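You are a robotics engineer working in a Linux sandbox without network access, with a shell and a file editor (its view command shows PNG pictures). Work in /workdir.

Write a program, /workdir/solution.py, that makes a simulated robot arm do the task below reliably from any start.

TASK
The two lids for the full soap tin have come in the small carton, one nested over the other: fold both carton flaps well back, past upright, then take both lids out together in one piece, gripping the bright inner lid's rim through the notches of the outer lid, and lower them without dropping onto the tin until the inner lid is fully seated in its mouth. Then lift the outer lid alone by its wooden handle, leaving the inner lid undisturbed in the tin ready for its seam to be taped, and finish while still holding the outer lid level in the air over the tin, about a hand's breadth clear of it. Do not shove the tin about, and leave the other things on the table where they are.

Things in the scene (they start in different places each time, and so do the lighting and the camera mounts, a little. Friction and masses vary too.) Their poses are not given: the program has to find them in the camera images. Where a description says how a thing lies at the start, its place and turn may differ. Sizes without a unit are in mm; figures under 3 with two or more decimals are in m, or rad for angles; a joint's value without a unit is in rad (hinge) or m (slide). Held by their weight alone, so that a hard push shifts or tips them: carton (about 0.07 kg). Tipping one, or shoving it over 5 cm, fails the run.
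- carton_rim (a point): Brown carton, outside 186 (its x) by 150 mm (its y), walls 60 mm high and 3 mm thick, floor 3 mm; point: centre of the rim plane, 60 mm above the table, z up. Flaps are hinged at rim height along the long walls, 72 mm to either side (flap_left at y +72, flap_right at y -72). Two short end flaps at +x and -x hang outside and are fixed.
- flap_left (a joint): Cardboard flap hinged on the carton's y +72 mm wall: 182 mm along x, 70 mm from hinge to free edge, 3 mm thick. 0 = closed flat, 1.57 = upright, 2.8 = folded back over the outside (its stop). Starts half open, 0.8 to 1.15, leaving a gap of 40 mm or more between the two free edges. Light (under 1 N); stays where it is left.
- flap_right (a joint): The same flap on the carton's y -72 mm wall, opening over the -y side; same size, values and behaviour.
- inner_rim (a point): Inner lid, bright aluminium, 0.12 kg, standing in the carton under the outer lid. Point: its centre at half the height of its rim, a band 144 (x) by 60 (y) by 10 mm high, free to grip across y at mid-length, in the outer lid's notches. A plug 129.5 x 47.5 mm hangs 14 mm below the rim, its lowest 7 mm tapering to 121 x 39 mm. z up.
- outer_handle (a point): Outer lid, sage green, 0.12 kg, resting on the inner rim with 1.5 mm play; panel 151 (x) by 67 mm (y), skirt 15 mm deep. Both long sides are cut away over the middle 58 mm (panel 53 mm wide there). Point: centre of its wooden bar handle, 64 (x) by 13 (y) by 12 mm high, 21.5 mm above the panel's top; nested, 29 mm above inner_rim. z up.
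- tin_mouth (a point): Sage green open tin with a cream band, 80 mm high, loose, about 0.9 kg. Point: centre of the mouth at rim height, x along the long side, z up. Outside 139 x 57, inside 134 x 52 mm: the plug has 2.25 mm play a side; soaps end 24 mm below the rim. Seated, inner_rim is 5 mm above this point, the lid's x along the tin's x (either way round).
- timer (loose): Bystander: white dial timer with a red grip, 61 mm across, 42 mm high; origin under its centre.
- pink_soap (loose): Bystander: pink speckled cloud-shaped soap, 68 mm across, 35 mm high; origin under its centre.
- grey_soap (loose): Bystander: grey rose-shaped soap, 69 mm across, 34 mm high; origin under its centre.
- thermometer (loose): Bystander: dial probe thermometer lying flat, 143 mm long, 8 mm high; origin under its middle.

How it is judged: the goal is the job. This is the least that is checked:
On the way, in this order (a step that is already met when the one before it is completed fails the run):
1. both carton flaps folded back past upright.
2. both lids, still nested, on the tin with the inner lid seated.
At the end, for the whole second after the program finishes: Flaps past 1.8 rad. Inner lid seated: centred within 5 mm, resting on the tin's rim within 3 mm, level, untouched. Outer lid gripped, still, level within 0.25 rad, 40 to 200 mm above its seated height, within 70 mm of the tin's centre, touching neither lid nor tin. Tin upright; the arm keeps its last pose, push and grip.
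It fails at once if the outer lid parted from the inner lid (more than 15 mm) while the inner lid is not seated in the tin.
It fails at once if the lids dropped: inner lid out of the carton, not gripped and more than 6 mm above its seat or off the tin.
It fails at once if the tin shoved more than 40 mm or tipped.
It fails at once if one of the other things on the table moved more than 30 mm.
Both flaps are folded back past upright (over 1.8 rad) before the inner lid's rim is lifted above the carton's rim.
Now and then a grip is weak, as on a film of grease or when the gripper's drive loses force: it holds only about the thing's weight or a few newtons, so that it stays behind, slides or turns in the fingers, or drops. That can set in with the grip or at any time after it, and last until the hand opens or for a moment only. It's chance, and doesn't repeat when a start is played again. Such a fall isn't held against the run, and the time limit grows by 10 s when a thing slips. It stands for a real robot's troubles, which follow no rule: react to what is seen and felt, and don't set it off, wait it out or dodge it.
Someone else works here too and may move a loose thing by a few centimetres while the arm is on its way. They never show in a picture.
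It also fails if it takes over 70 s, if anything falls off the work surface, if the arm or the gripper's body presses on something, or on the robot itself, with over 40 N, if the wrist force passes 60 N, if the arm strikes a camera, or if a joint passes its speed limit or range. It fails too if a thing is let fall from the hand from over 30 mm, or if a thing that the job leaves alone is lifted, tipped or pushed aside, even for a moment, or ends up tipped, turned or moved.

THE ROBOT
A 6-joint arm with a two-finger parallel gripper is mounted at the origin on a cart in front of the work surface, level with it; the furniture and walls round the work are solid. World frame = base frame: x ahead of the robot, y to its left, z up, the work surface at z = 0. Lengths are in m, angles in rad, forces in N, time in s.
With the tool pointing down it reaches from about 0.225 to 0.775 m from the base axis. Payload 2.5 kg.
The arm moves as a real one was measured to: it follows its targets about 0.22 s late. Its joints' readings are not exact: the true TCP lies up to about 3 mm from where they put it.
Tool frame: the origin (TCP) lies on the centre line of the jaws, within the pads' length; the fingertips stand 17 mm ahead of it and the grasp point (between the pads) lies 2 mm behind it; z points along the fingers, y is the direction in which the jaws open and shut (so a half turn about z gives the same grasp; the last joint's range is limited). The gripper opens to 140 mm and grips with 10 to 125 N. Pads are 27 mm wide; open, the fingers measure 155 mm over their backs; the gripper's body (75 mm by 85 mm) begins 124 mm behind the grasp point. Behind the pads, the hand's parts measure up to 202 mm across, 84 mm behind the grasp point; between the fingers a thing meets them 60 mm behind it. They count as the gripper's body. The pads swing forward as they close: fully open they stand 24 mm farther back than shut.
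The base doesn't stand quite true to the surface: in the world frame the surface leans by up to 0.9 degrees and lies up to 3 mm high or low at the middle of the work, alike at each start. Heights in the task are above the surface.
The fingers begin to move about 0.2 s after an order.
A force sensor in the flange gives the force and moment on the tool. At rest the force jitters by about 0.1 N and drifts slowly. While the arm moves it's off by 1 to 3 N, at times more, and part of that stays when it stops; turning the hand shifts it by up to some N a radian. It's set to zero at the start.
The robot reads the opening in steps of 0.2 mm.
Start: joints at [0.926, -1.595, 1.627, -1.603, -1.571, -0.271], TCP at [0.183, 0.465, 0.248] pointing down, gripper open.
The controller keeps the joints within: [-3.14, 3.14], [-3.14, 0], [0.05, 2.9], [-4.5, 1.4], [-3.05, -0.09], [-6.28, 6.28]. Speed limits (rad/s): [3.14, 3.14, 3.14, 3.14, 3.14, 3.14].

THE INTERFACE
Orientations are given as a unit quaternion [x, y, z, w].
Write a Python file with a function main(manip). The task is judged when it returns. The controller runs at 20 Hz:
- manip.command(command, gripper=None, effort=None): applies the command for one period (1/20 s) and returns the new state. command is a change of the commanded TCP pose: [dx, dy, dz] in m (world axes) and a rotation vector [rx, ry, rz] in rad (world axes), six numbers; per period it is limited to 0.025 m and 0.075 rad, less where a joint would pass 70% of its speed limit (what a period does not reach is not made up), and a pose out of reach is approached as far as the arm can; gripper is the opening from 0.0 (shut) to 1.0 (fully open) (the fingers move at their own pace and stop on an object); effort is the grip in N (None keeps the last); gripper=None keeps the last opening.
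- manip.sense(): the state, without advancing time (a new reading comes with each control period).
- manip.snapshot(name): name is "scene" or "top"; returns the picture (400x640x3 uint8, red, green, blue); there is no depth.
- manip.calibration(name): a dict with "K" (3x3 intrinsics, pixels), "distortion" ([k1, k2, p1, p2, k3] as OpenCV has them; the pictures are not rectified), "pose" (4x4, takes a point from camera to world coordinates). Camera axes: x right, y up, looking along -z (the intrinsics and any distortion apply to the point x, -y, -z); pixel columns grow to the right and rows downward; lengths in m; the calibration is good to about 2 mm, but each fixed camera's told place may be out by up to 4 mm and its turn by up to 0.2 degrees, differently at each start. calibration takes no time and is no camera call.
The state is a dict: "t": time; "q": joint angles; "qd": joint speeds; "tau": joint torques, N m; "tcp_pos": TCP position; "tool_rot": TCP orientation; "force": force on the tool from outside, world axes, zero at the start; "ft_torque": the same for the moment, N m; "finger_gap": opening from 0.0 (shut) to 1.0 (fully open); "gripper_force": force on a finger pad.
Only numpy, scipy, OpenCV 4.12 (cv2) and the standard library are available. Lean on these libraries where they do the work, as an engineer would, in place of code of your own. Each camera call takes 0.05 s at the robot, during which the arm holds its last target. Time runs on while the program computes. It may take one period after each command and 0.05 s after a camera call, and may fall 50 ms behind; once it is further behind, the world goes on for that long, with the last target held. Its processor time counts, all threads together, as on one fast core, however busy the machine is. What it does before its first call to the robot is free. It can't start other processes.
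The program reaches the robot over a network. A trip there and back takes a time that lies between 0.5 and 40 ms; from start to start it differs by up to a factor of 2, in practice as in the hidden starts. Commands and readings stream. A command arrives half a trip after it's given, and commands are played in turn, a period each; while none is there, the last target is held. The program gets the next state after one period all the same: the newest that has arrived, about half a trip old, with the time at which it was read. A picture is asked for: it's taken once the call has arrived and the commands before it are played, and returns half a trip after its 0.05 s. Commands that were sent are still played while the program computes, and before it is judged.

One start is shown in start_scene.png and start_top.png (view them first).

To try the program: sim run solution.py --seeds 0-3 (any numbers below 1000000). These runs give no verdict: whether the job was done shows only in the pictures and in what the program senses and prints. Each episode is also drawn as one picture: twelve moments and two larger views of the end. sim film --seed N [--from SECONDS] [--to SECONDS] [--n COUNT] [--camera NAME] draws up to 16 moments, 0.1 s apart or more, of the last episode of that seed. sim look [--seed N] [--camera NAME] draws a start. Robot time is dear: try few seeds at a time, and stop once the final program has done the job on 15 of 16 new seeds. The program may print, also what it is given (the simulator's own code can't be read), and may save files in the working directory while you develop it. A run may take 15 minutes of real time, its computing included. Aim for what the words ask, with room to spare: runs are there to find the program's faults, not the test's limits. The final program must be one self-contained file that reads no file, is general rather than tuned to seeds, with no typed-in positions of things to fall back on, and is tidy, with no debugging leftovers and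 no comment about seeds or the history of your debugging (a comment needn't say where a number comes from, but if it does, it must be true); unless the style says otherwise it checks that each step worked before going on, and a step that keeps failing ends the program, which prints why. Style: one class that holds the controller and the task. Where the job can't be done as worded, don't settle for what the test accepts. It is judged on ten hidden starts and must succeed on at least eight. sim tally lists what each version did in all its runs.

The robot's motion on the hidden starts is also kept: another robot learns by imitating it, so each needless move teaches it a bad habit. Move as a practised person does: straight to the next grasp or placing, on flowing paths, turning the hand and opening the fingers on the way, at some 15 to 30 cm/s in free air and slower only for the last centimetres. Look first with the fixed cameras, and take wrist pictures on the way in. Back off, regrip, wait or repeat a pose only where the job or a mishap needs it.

View /workdir/start_scene.png

View /workdir/start_top.png

```bash
cd /workdir; ls -la; sim --help; sim run --help; sim film --help; sim look --help; nproc; python3 -V
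```

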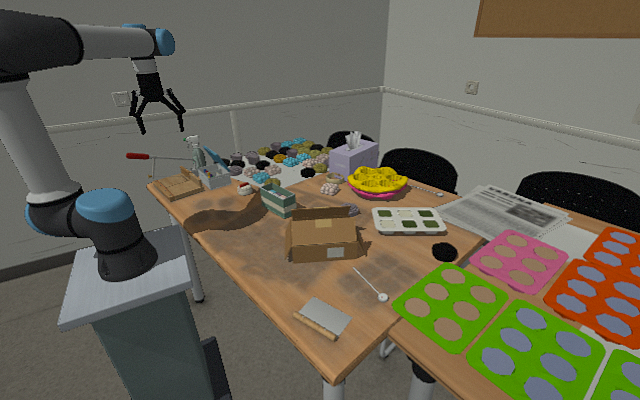

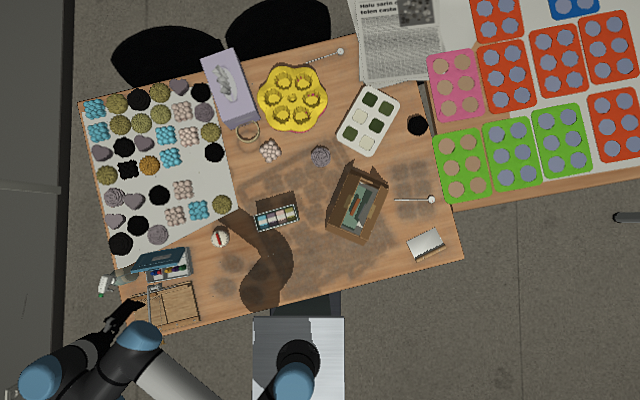

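```text
total 836
drwxr-xr-x  3 agent agent   4096 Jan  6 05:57 .
drwxr-xr-x 23 root  root    4096 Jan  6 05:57 ..
drwxr-xr-x  2 agent agent   4096 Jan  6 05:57 pics
-rw-r--r--  1 agent agent 435240 Jan  1  1970 start_scene.png
-rw-r--r--  1 agent agent 401944 Jan  1  1970 start_top.png
usage: sim [-h] {run,look,film,tally} ...

positional arguments:
  {run,look,film,tally}

options:
  -h, --help            show this help message and exit
usage: sim run [-h] [--seeds SEEDS] [--film] program

positional arguments:
  program

options:
  -h, --help     show this help message and exit
  --seeds SEEDS
  --film
usage: sim film [-h] [--seed SEED] [--from START] [--to STOP] [--n N]
                [--camera CAMERA]

options:
  -h, --help       show this help message and exit
  --seed SEED
  --from START
  --to STOP
  --n N
  --camera CAMERA
usage: sim look [-h] [--seed SEED] [--camera CAMERA]

options:
  -h, --help       show this help message and exit
  --seed SEED
  --camera CAMERA
4
Python 3.13.15
```

```bash
cd /workdir; mkdir -p data; cat > grab.py <<'E'
import numpy as np, pickle, os, time
def main(manip):
    d={}
    for n in ("scene","top"):
        d[n]=[manip.snapshot(n) for _ in range(2)]; d[n+"_cal"]=manip.calibration(n)
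    d["s"]=manip.sense()
    print(d["s"]); print(d["scene_cal"]); print(d["top_cal"])
    k=0
    while os.path.exists(f"data/start{k}.pkl"): k+=1
    pickle.dump(d,open(f"data/start{k}.pkl","wb")); print(k)
E
time sim run grab.py --seeds 0-1; ls pics data; sim look --seed 2; sim tally
```

```text
seed 0: ran (1.53 s)
  peaks (forces smoothed over 0.04 s; joint_speed as a share of its limit): {'wrist_N': 0.02, 'joint_speed': 0.0}
  printed:
    {'t': 0.2333, 'q': array([ 0.925704, -1.5945  ,  1.6272  , -1.6035  , -1.5708  , -0.271308]), 'qd': array([-1.84828577e-04,  8.31783690e-04, -3.69984360e-06, -2.01336532e-04,
           -4.27267912e-05, -2.58792533e-04]), 'tau': array([-2.30544596e-01, -2.23100181e+01, -2.37172650e+01, -2.63990423e+00,
           -9.09326080e-03,  6.09659120e-03]), 'tcp_pos': array([0.18257299, 0.46548417, 0.24819886]), 'tool_rot': array([8.26178269e-01, 5.63408792e-01, 2.32943197e-06, 1.14889710e-06]), 'force': array([-0.02525315, -0.03332066, -0.07330758]), 'ft_torque': array([ 0.00454043, -0.00066181,  0.00725615]), 'gripper_force': 0.0, 'finger_gap': 0.9997499999999999}
    {'K': array([[309.51894043,   0.        , 319.9544396 ],
           [  0.        , 309.51894043, 196.68986824],
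           [  0.        ,   0.        ,   1.        ]]), 'distortion': array([0.0039551, 0.       , 0.       , 0.       , 0.       ]), 'pose': array([[ 0.88067408,  0.25658405, -0.39821827,  0.15975841],
           [-0.47254874,  0.41667783, -0.7765805 , -0.88281859],
           [-0.03332945,  0.87209186,  0.48820583,  0.57521138],
           [ 0.        ,  0.        ,  0.        ,  1.        ]])}
    {'K': array([[394.43506296,   0.        , 317.33044758],
           [  0.        , 394.43506296, 196.11433598],
           [  0.        ,   0.        ,   1.        ]]), 'distortion': array([0.01819077, 0.        , 0.        , 0.        , 0.        ]), 'pose': array([[ 0.00413199,  0.99892078, -0.04626224,  0.53300098],
           [-0.99998565,  0.00428527,  0.00321464, -0.05145817],
           [ 0.00340942,  0.04624829,  0.99892416,  1.38674363],
           [ 0.        ,  0.        ,  0.        ,  1.        ]])}
    1
seed 1: ran (1.56 s)
  peaks (forces smoothed over 0.04 s; joint_speed as a share of its limit): {'wrist_N': 0.02, 'joint_speed': 0.0}
  printed:
    {'t': 0.25, 'q': array([ 0.925704, -1.5945  ,  1.6272  , -1.6035  , -1.5708  , -0.271296]), 'qd': array([ 3.91607012e-04,  1.59393119e-04, -5.23865308e-04,  1.78968233e-05,
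            1.73670916e-04,  3.04739032e-04]), 'tau': array([-2.25834714e-01, -2.23009635e+01, -2.37348152e+01, -2.64018598e+00,
           -1.71712595e-03,  5.90941134e-03]), 'tcp_pos': array([0.18257299, 0.46548417, 0.24819886]), 'tool_rot': array([8.26181650e-01, 5.63403835e-01, 2.32943887e-06, 1.14888312e-06]), 'force': array([-0.06208297, -0.00202896, -0.2956788 ]), 'ft_torque': array([-0.00463483, -0.00582803, -0.00068657]), 'gripper_force': 0.0, 'finger_gap': 0.9997499999999999}
    {'K': array([[309.51894043,   0.        , 319.9544396 ],
           [  0.        , 309.51894043, 196.68986824],
           [  0.        ,   0.        ,   1.        ]]), 'distortion': array([0.0039551, 0.       , 0.       , 0.       , 0.       ]), 'pose': array([[ 0.87972672,  0.2388936 , -0.41110916,  0.17510034],
           [-0.4754069 ,  0.42680663, -0.76930123, -0.86500975],
           [-0.00831702,  0.87221898,  0.48904486,  0.57964097],
           [ 0.        ,  0.        ,  0.        ,  1.        ]])}
    {'K': array([[394.43506296,   0.        , 317.33044758],
           [  0.        , 394.43506296, 196.11433598],
           [  0.        ,   0.        ,   1.        ]]), 'distortion': array([0.01819077, 0.        , 0.        , 0.        , 0.        ]), 'pose': array([[-0.01932143,  0.9995821 , -0.02150156,  0.53522761],
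           [-0.99977059, -0.01911729,  0.00965937, -0.062909  ],
           [ 0.00924428,  0.02168326,  0.99972215,  1.38385079],
           [ 0.        ,  0.        ,  0.        ,  1.        ]])}
    0
2 run
data:
start0.pkl
start1.pkl

pics:
picture: /workdir/pics/look_1.png
version 1, grab.py: 2 runs, on seeds 0-1; peak wrist force 0 N, highest fall 0 mm, largest shift of a thing to be left alone 0 mm
The program as it stands hasn't run.

real	0m12.801s
user	0m0.045s
sys	0m0.000s
```

```bash
cd /workdir; rm data/*; cat > grab.py <<'E'
import numpy as np, pickle
def main(manip):
    d={}
    for n in ("scene","top"):
        d[n]=[manip.snapshot(n) for _ in range(3)]; d[n+"_cal"]=manip.calibration(n)
    k="%05d"%(abs(d["top_cal"]["pose"][0,3])*1e6%1e5)
    pickle.dump(d,open(f"data/k{k}.pkl","wb")); print("KEY",k)
E
sim run grab.py --seeds 0-15 > log.txt; cat > ren.py <<'E'
import re,os
t=open('log.txt').read()
for s,k in re.findall(r'seed (\d+):.*?KEY (\d+)',t,re.S):
    if os.path.exists(f'data/k{k}.pkl'): os.rename(f'data/k{k}.pkl',f'data/s{s}.pkl')
E
python3 ren.py; ls data pics
cat > mont.py <<'E'
import pickle,cv2,numpy as np
for n,(x0,y0,x1,y1) in (("top",(190,100,450,300)),("scene",(190,150,450,320))):
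  for b in range(2):
    t=[]
    for s in range(b*8,b*8+8):
        d=pickle.load(open(f'data/s{s}.pkl','rb'))
        im=cv2.resize(d[n][0][y0:y1,x0:x1,::-1],None,fx=2,fy=2,interpolation=cv2.INTER_CUBIC)
        cv2.putText(im,str(s),(5,20),0,.7,(255,255,255),2);t.append(im)
    t.append(t[0]*0)
    cv2.imwrite(f'm_{n}{b}.png',np.vstack([np.hstack(t[i:i+3]) for i in (0,3,6)]))
E
python3 mont.py
```

View /workdir/m_top0.png

View /workdir/m_scene0.png

View /workdir/m_top1.png

View /workdir/m_scene1.png

```text
data:
s0.pkl
s1.pkl
s10.pkl
s11.pkl
s12.pkl
s13.pkl
s14.pkl
s15.pkl
s2.pkl
s3.pkl
s4.pkl
s5.pkl
s6.pkl
s7.pkl
s8.pkl
s9.pkl

pics:
look_1.png
```

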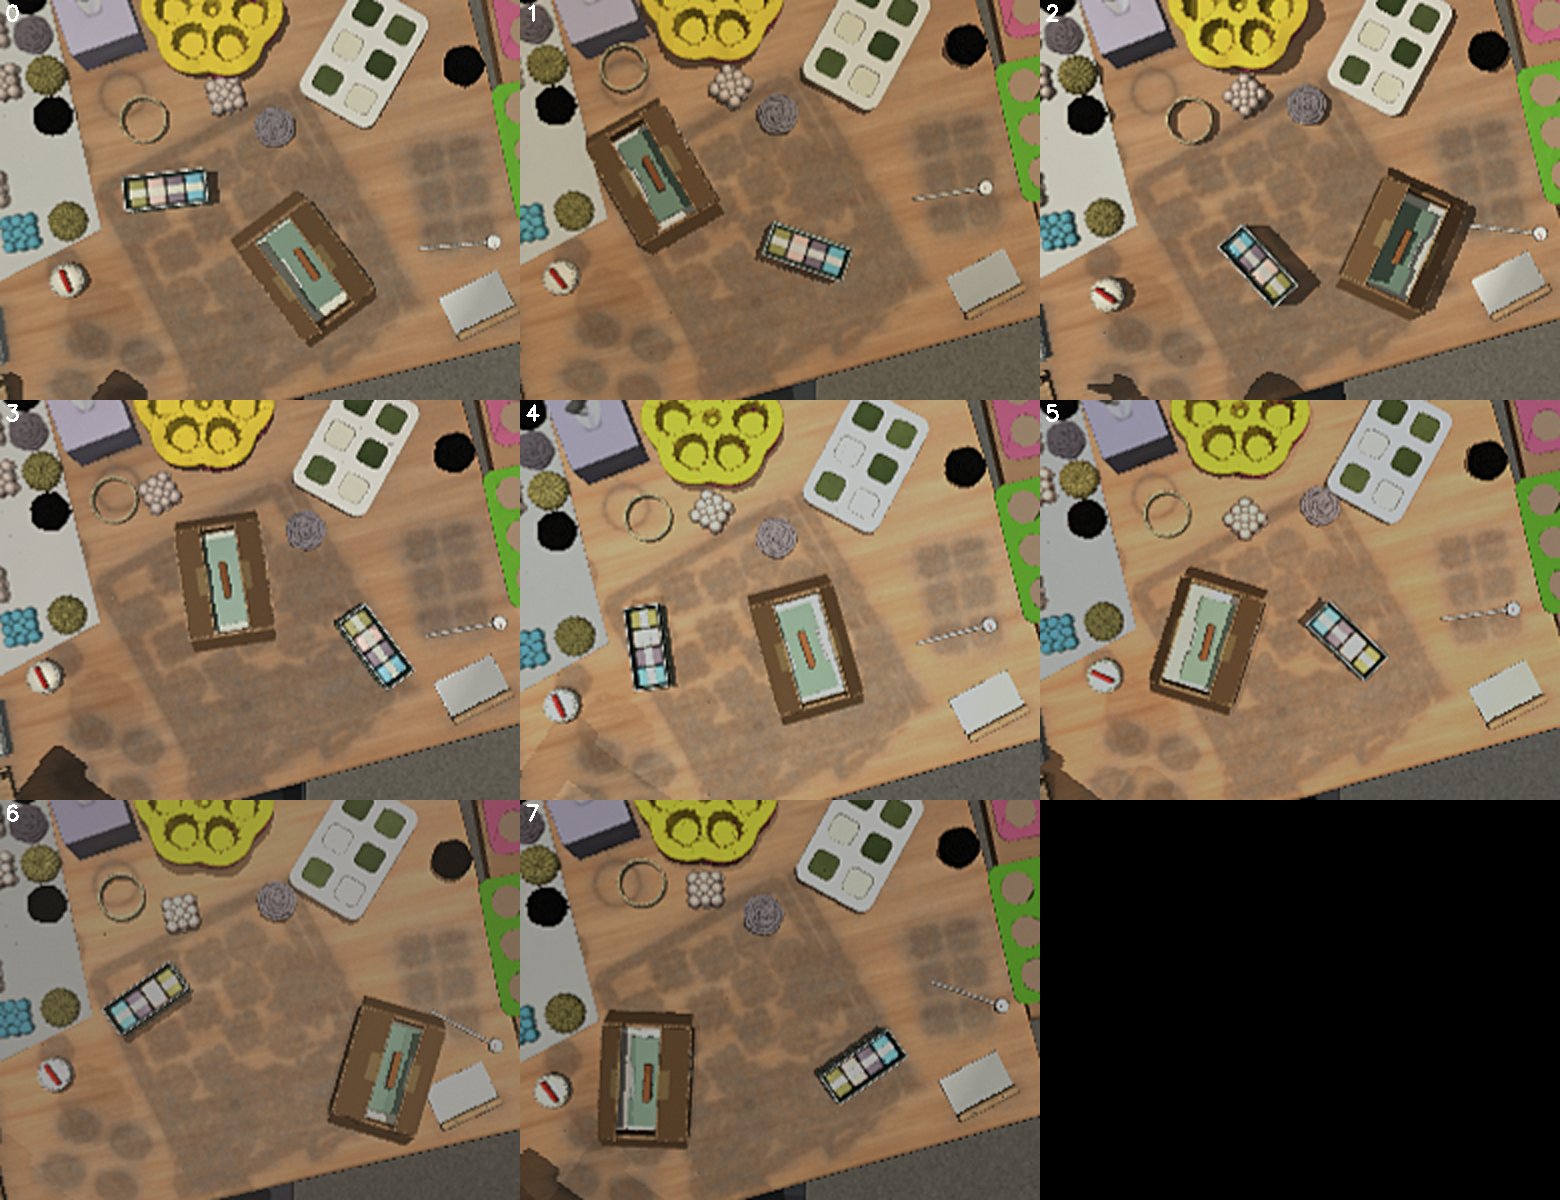

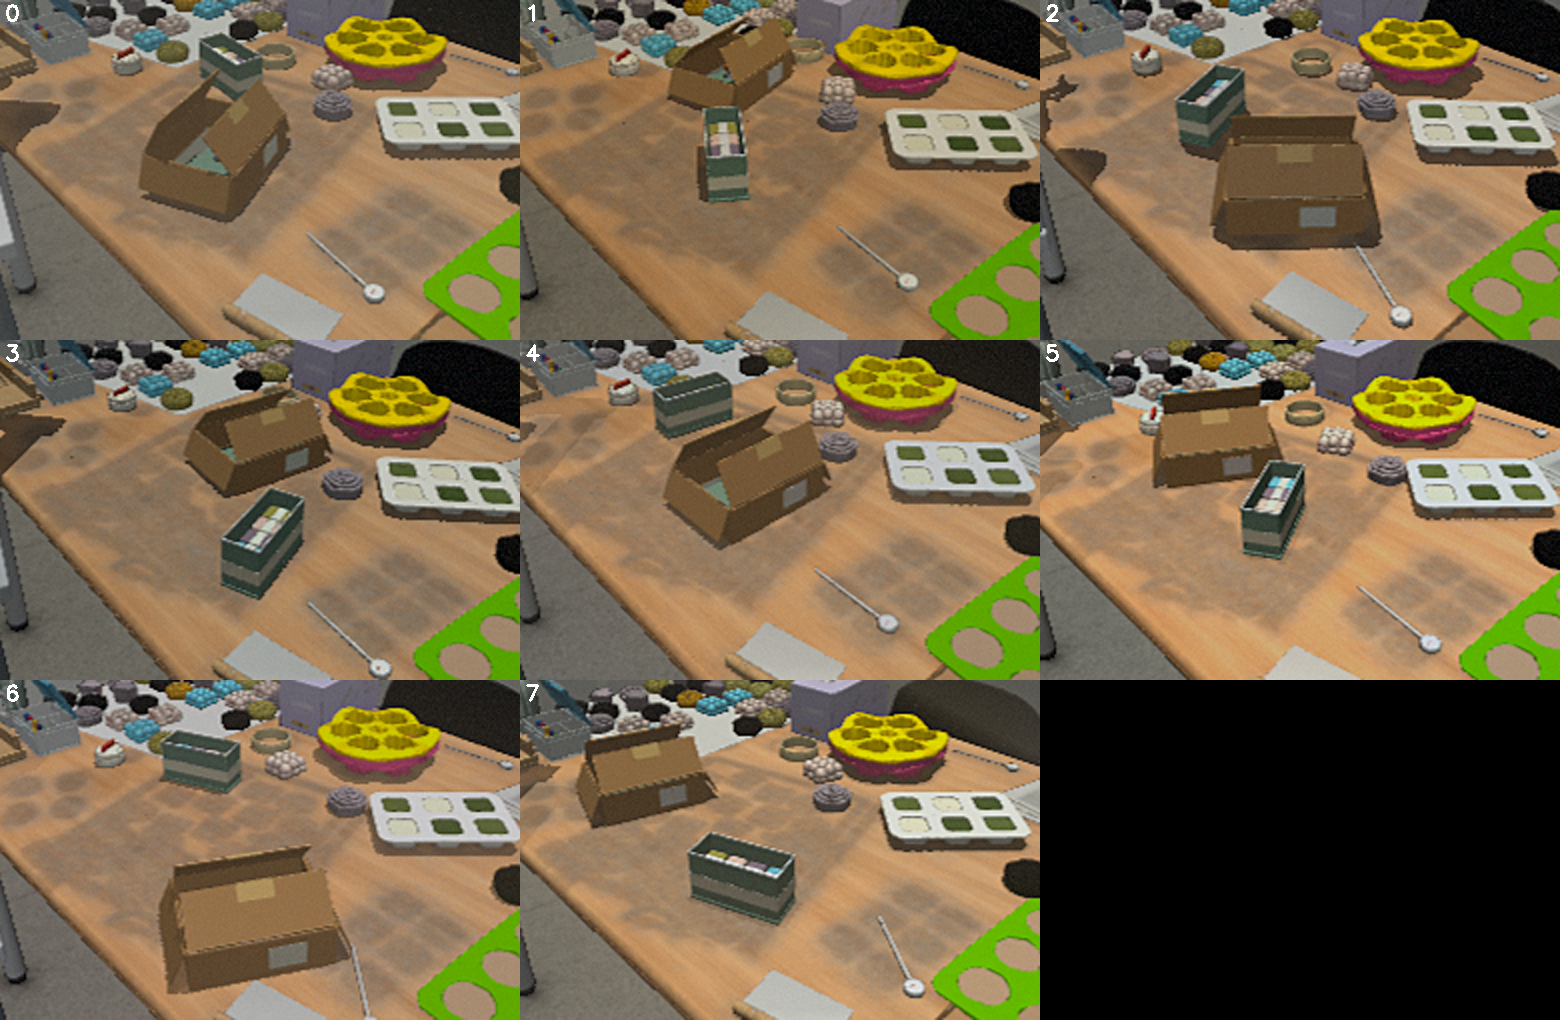

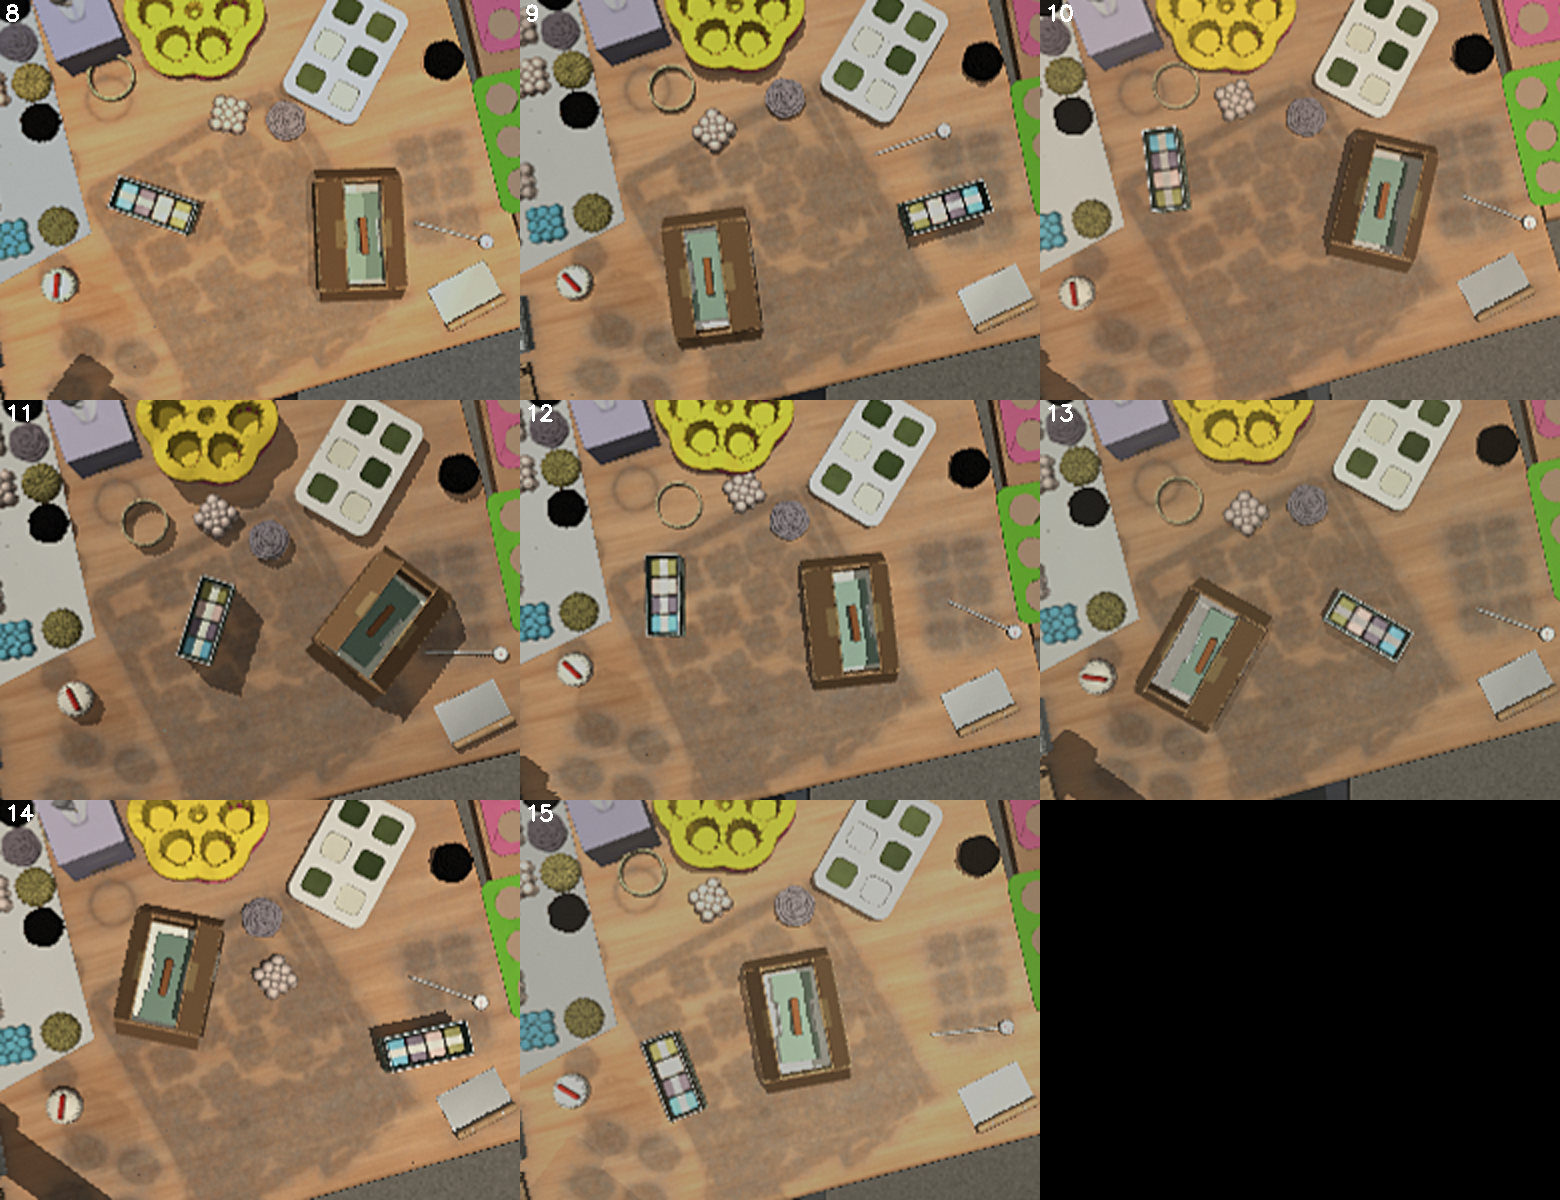

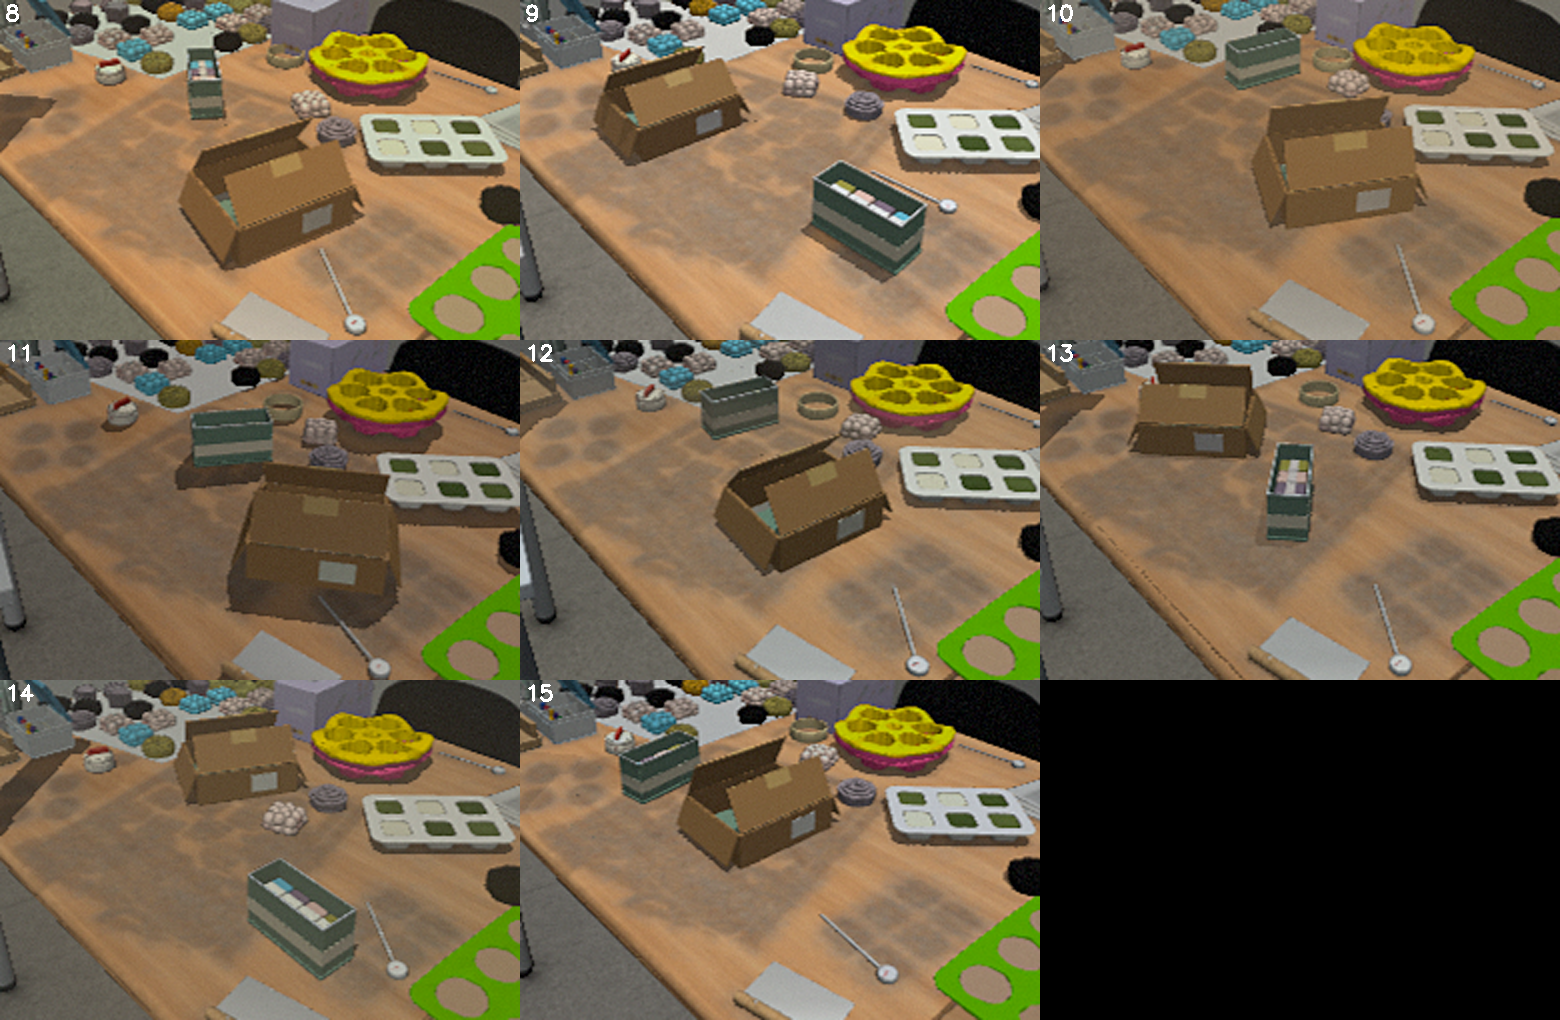

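```bash
cd /workdir; cat > z.py <<'E'
import pickle,cv2,numpy as np
def crop(s,n,c,r=48,f=8,k=0):
    d=pickle.load(open(f'data/s{s}.pkl','rb'))
    return cv2.resize(d[n][k][c[1]-r:c[1]+r,c[0]-r:c[0]+r,::-1],None,fx=f,fy=f,interpolation=cv2.INTER_NEAREST)
cv2.imwrite('z.png',np.vstack([np.hstack([crop(4,'top',(333,224)),crop(4,'top',(255,224))]),np.hstack([crop(0,'scene',(298,222)),crop(9,'scene',(365,258))])]))
d=pickle.load(open(f'data/s0.pkl','rb'));a=np.array(d['top'],float);print((a[0]-a[1]).std())
E
python3 z.py; sim look --seed 2 --camera foo
```

View /workdir/z.png

View /workdir/pics/look_1.png

```text
1.035921575371431
refused: cameras: scene, top
```

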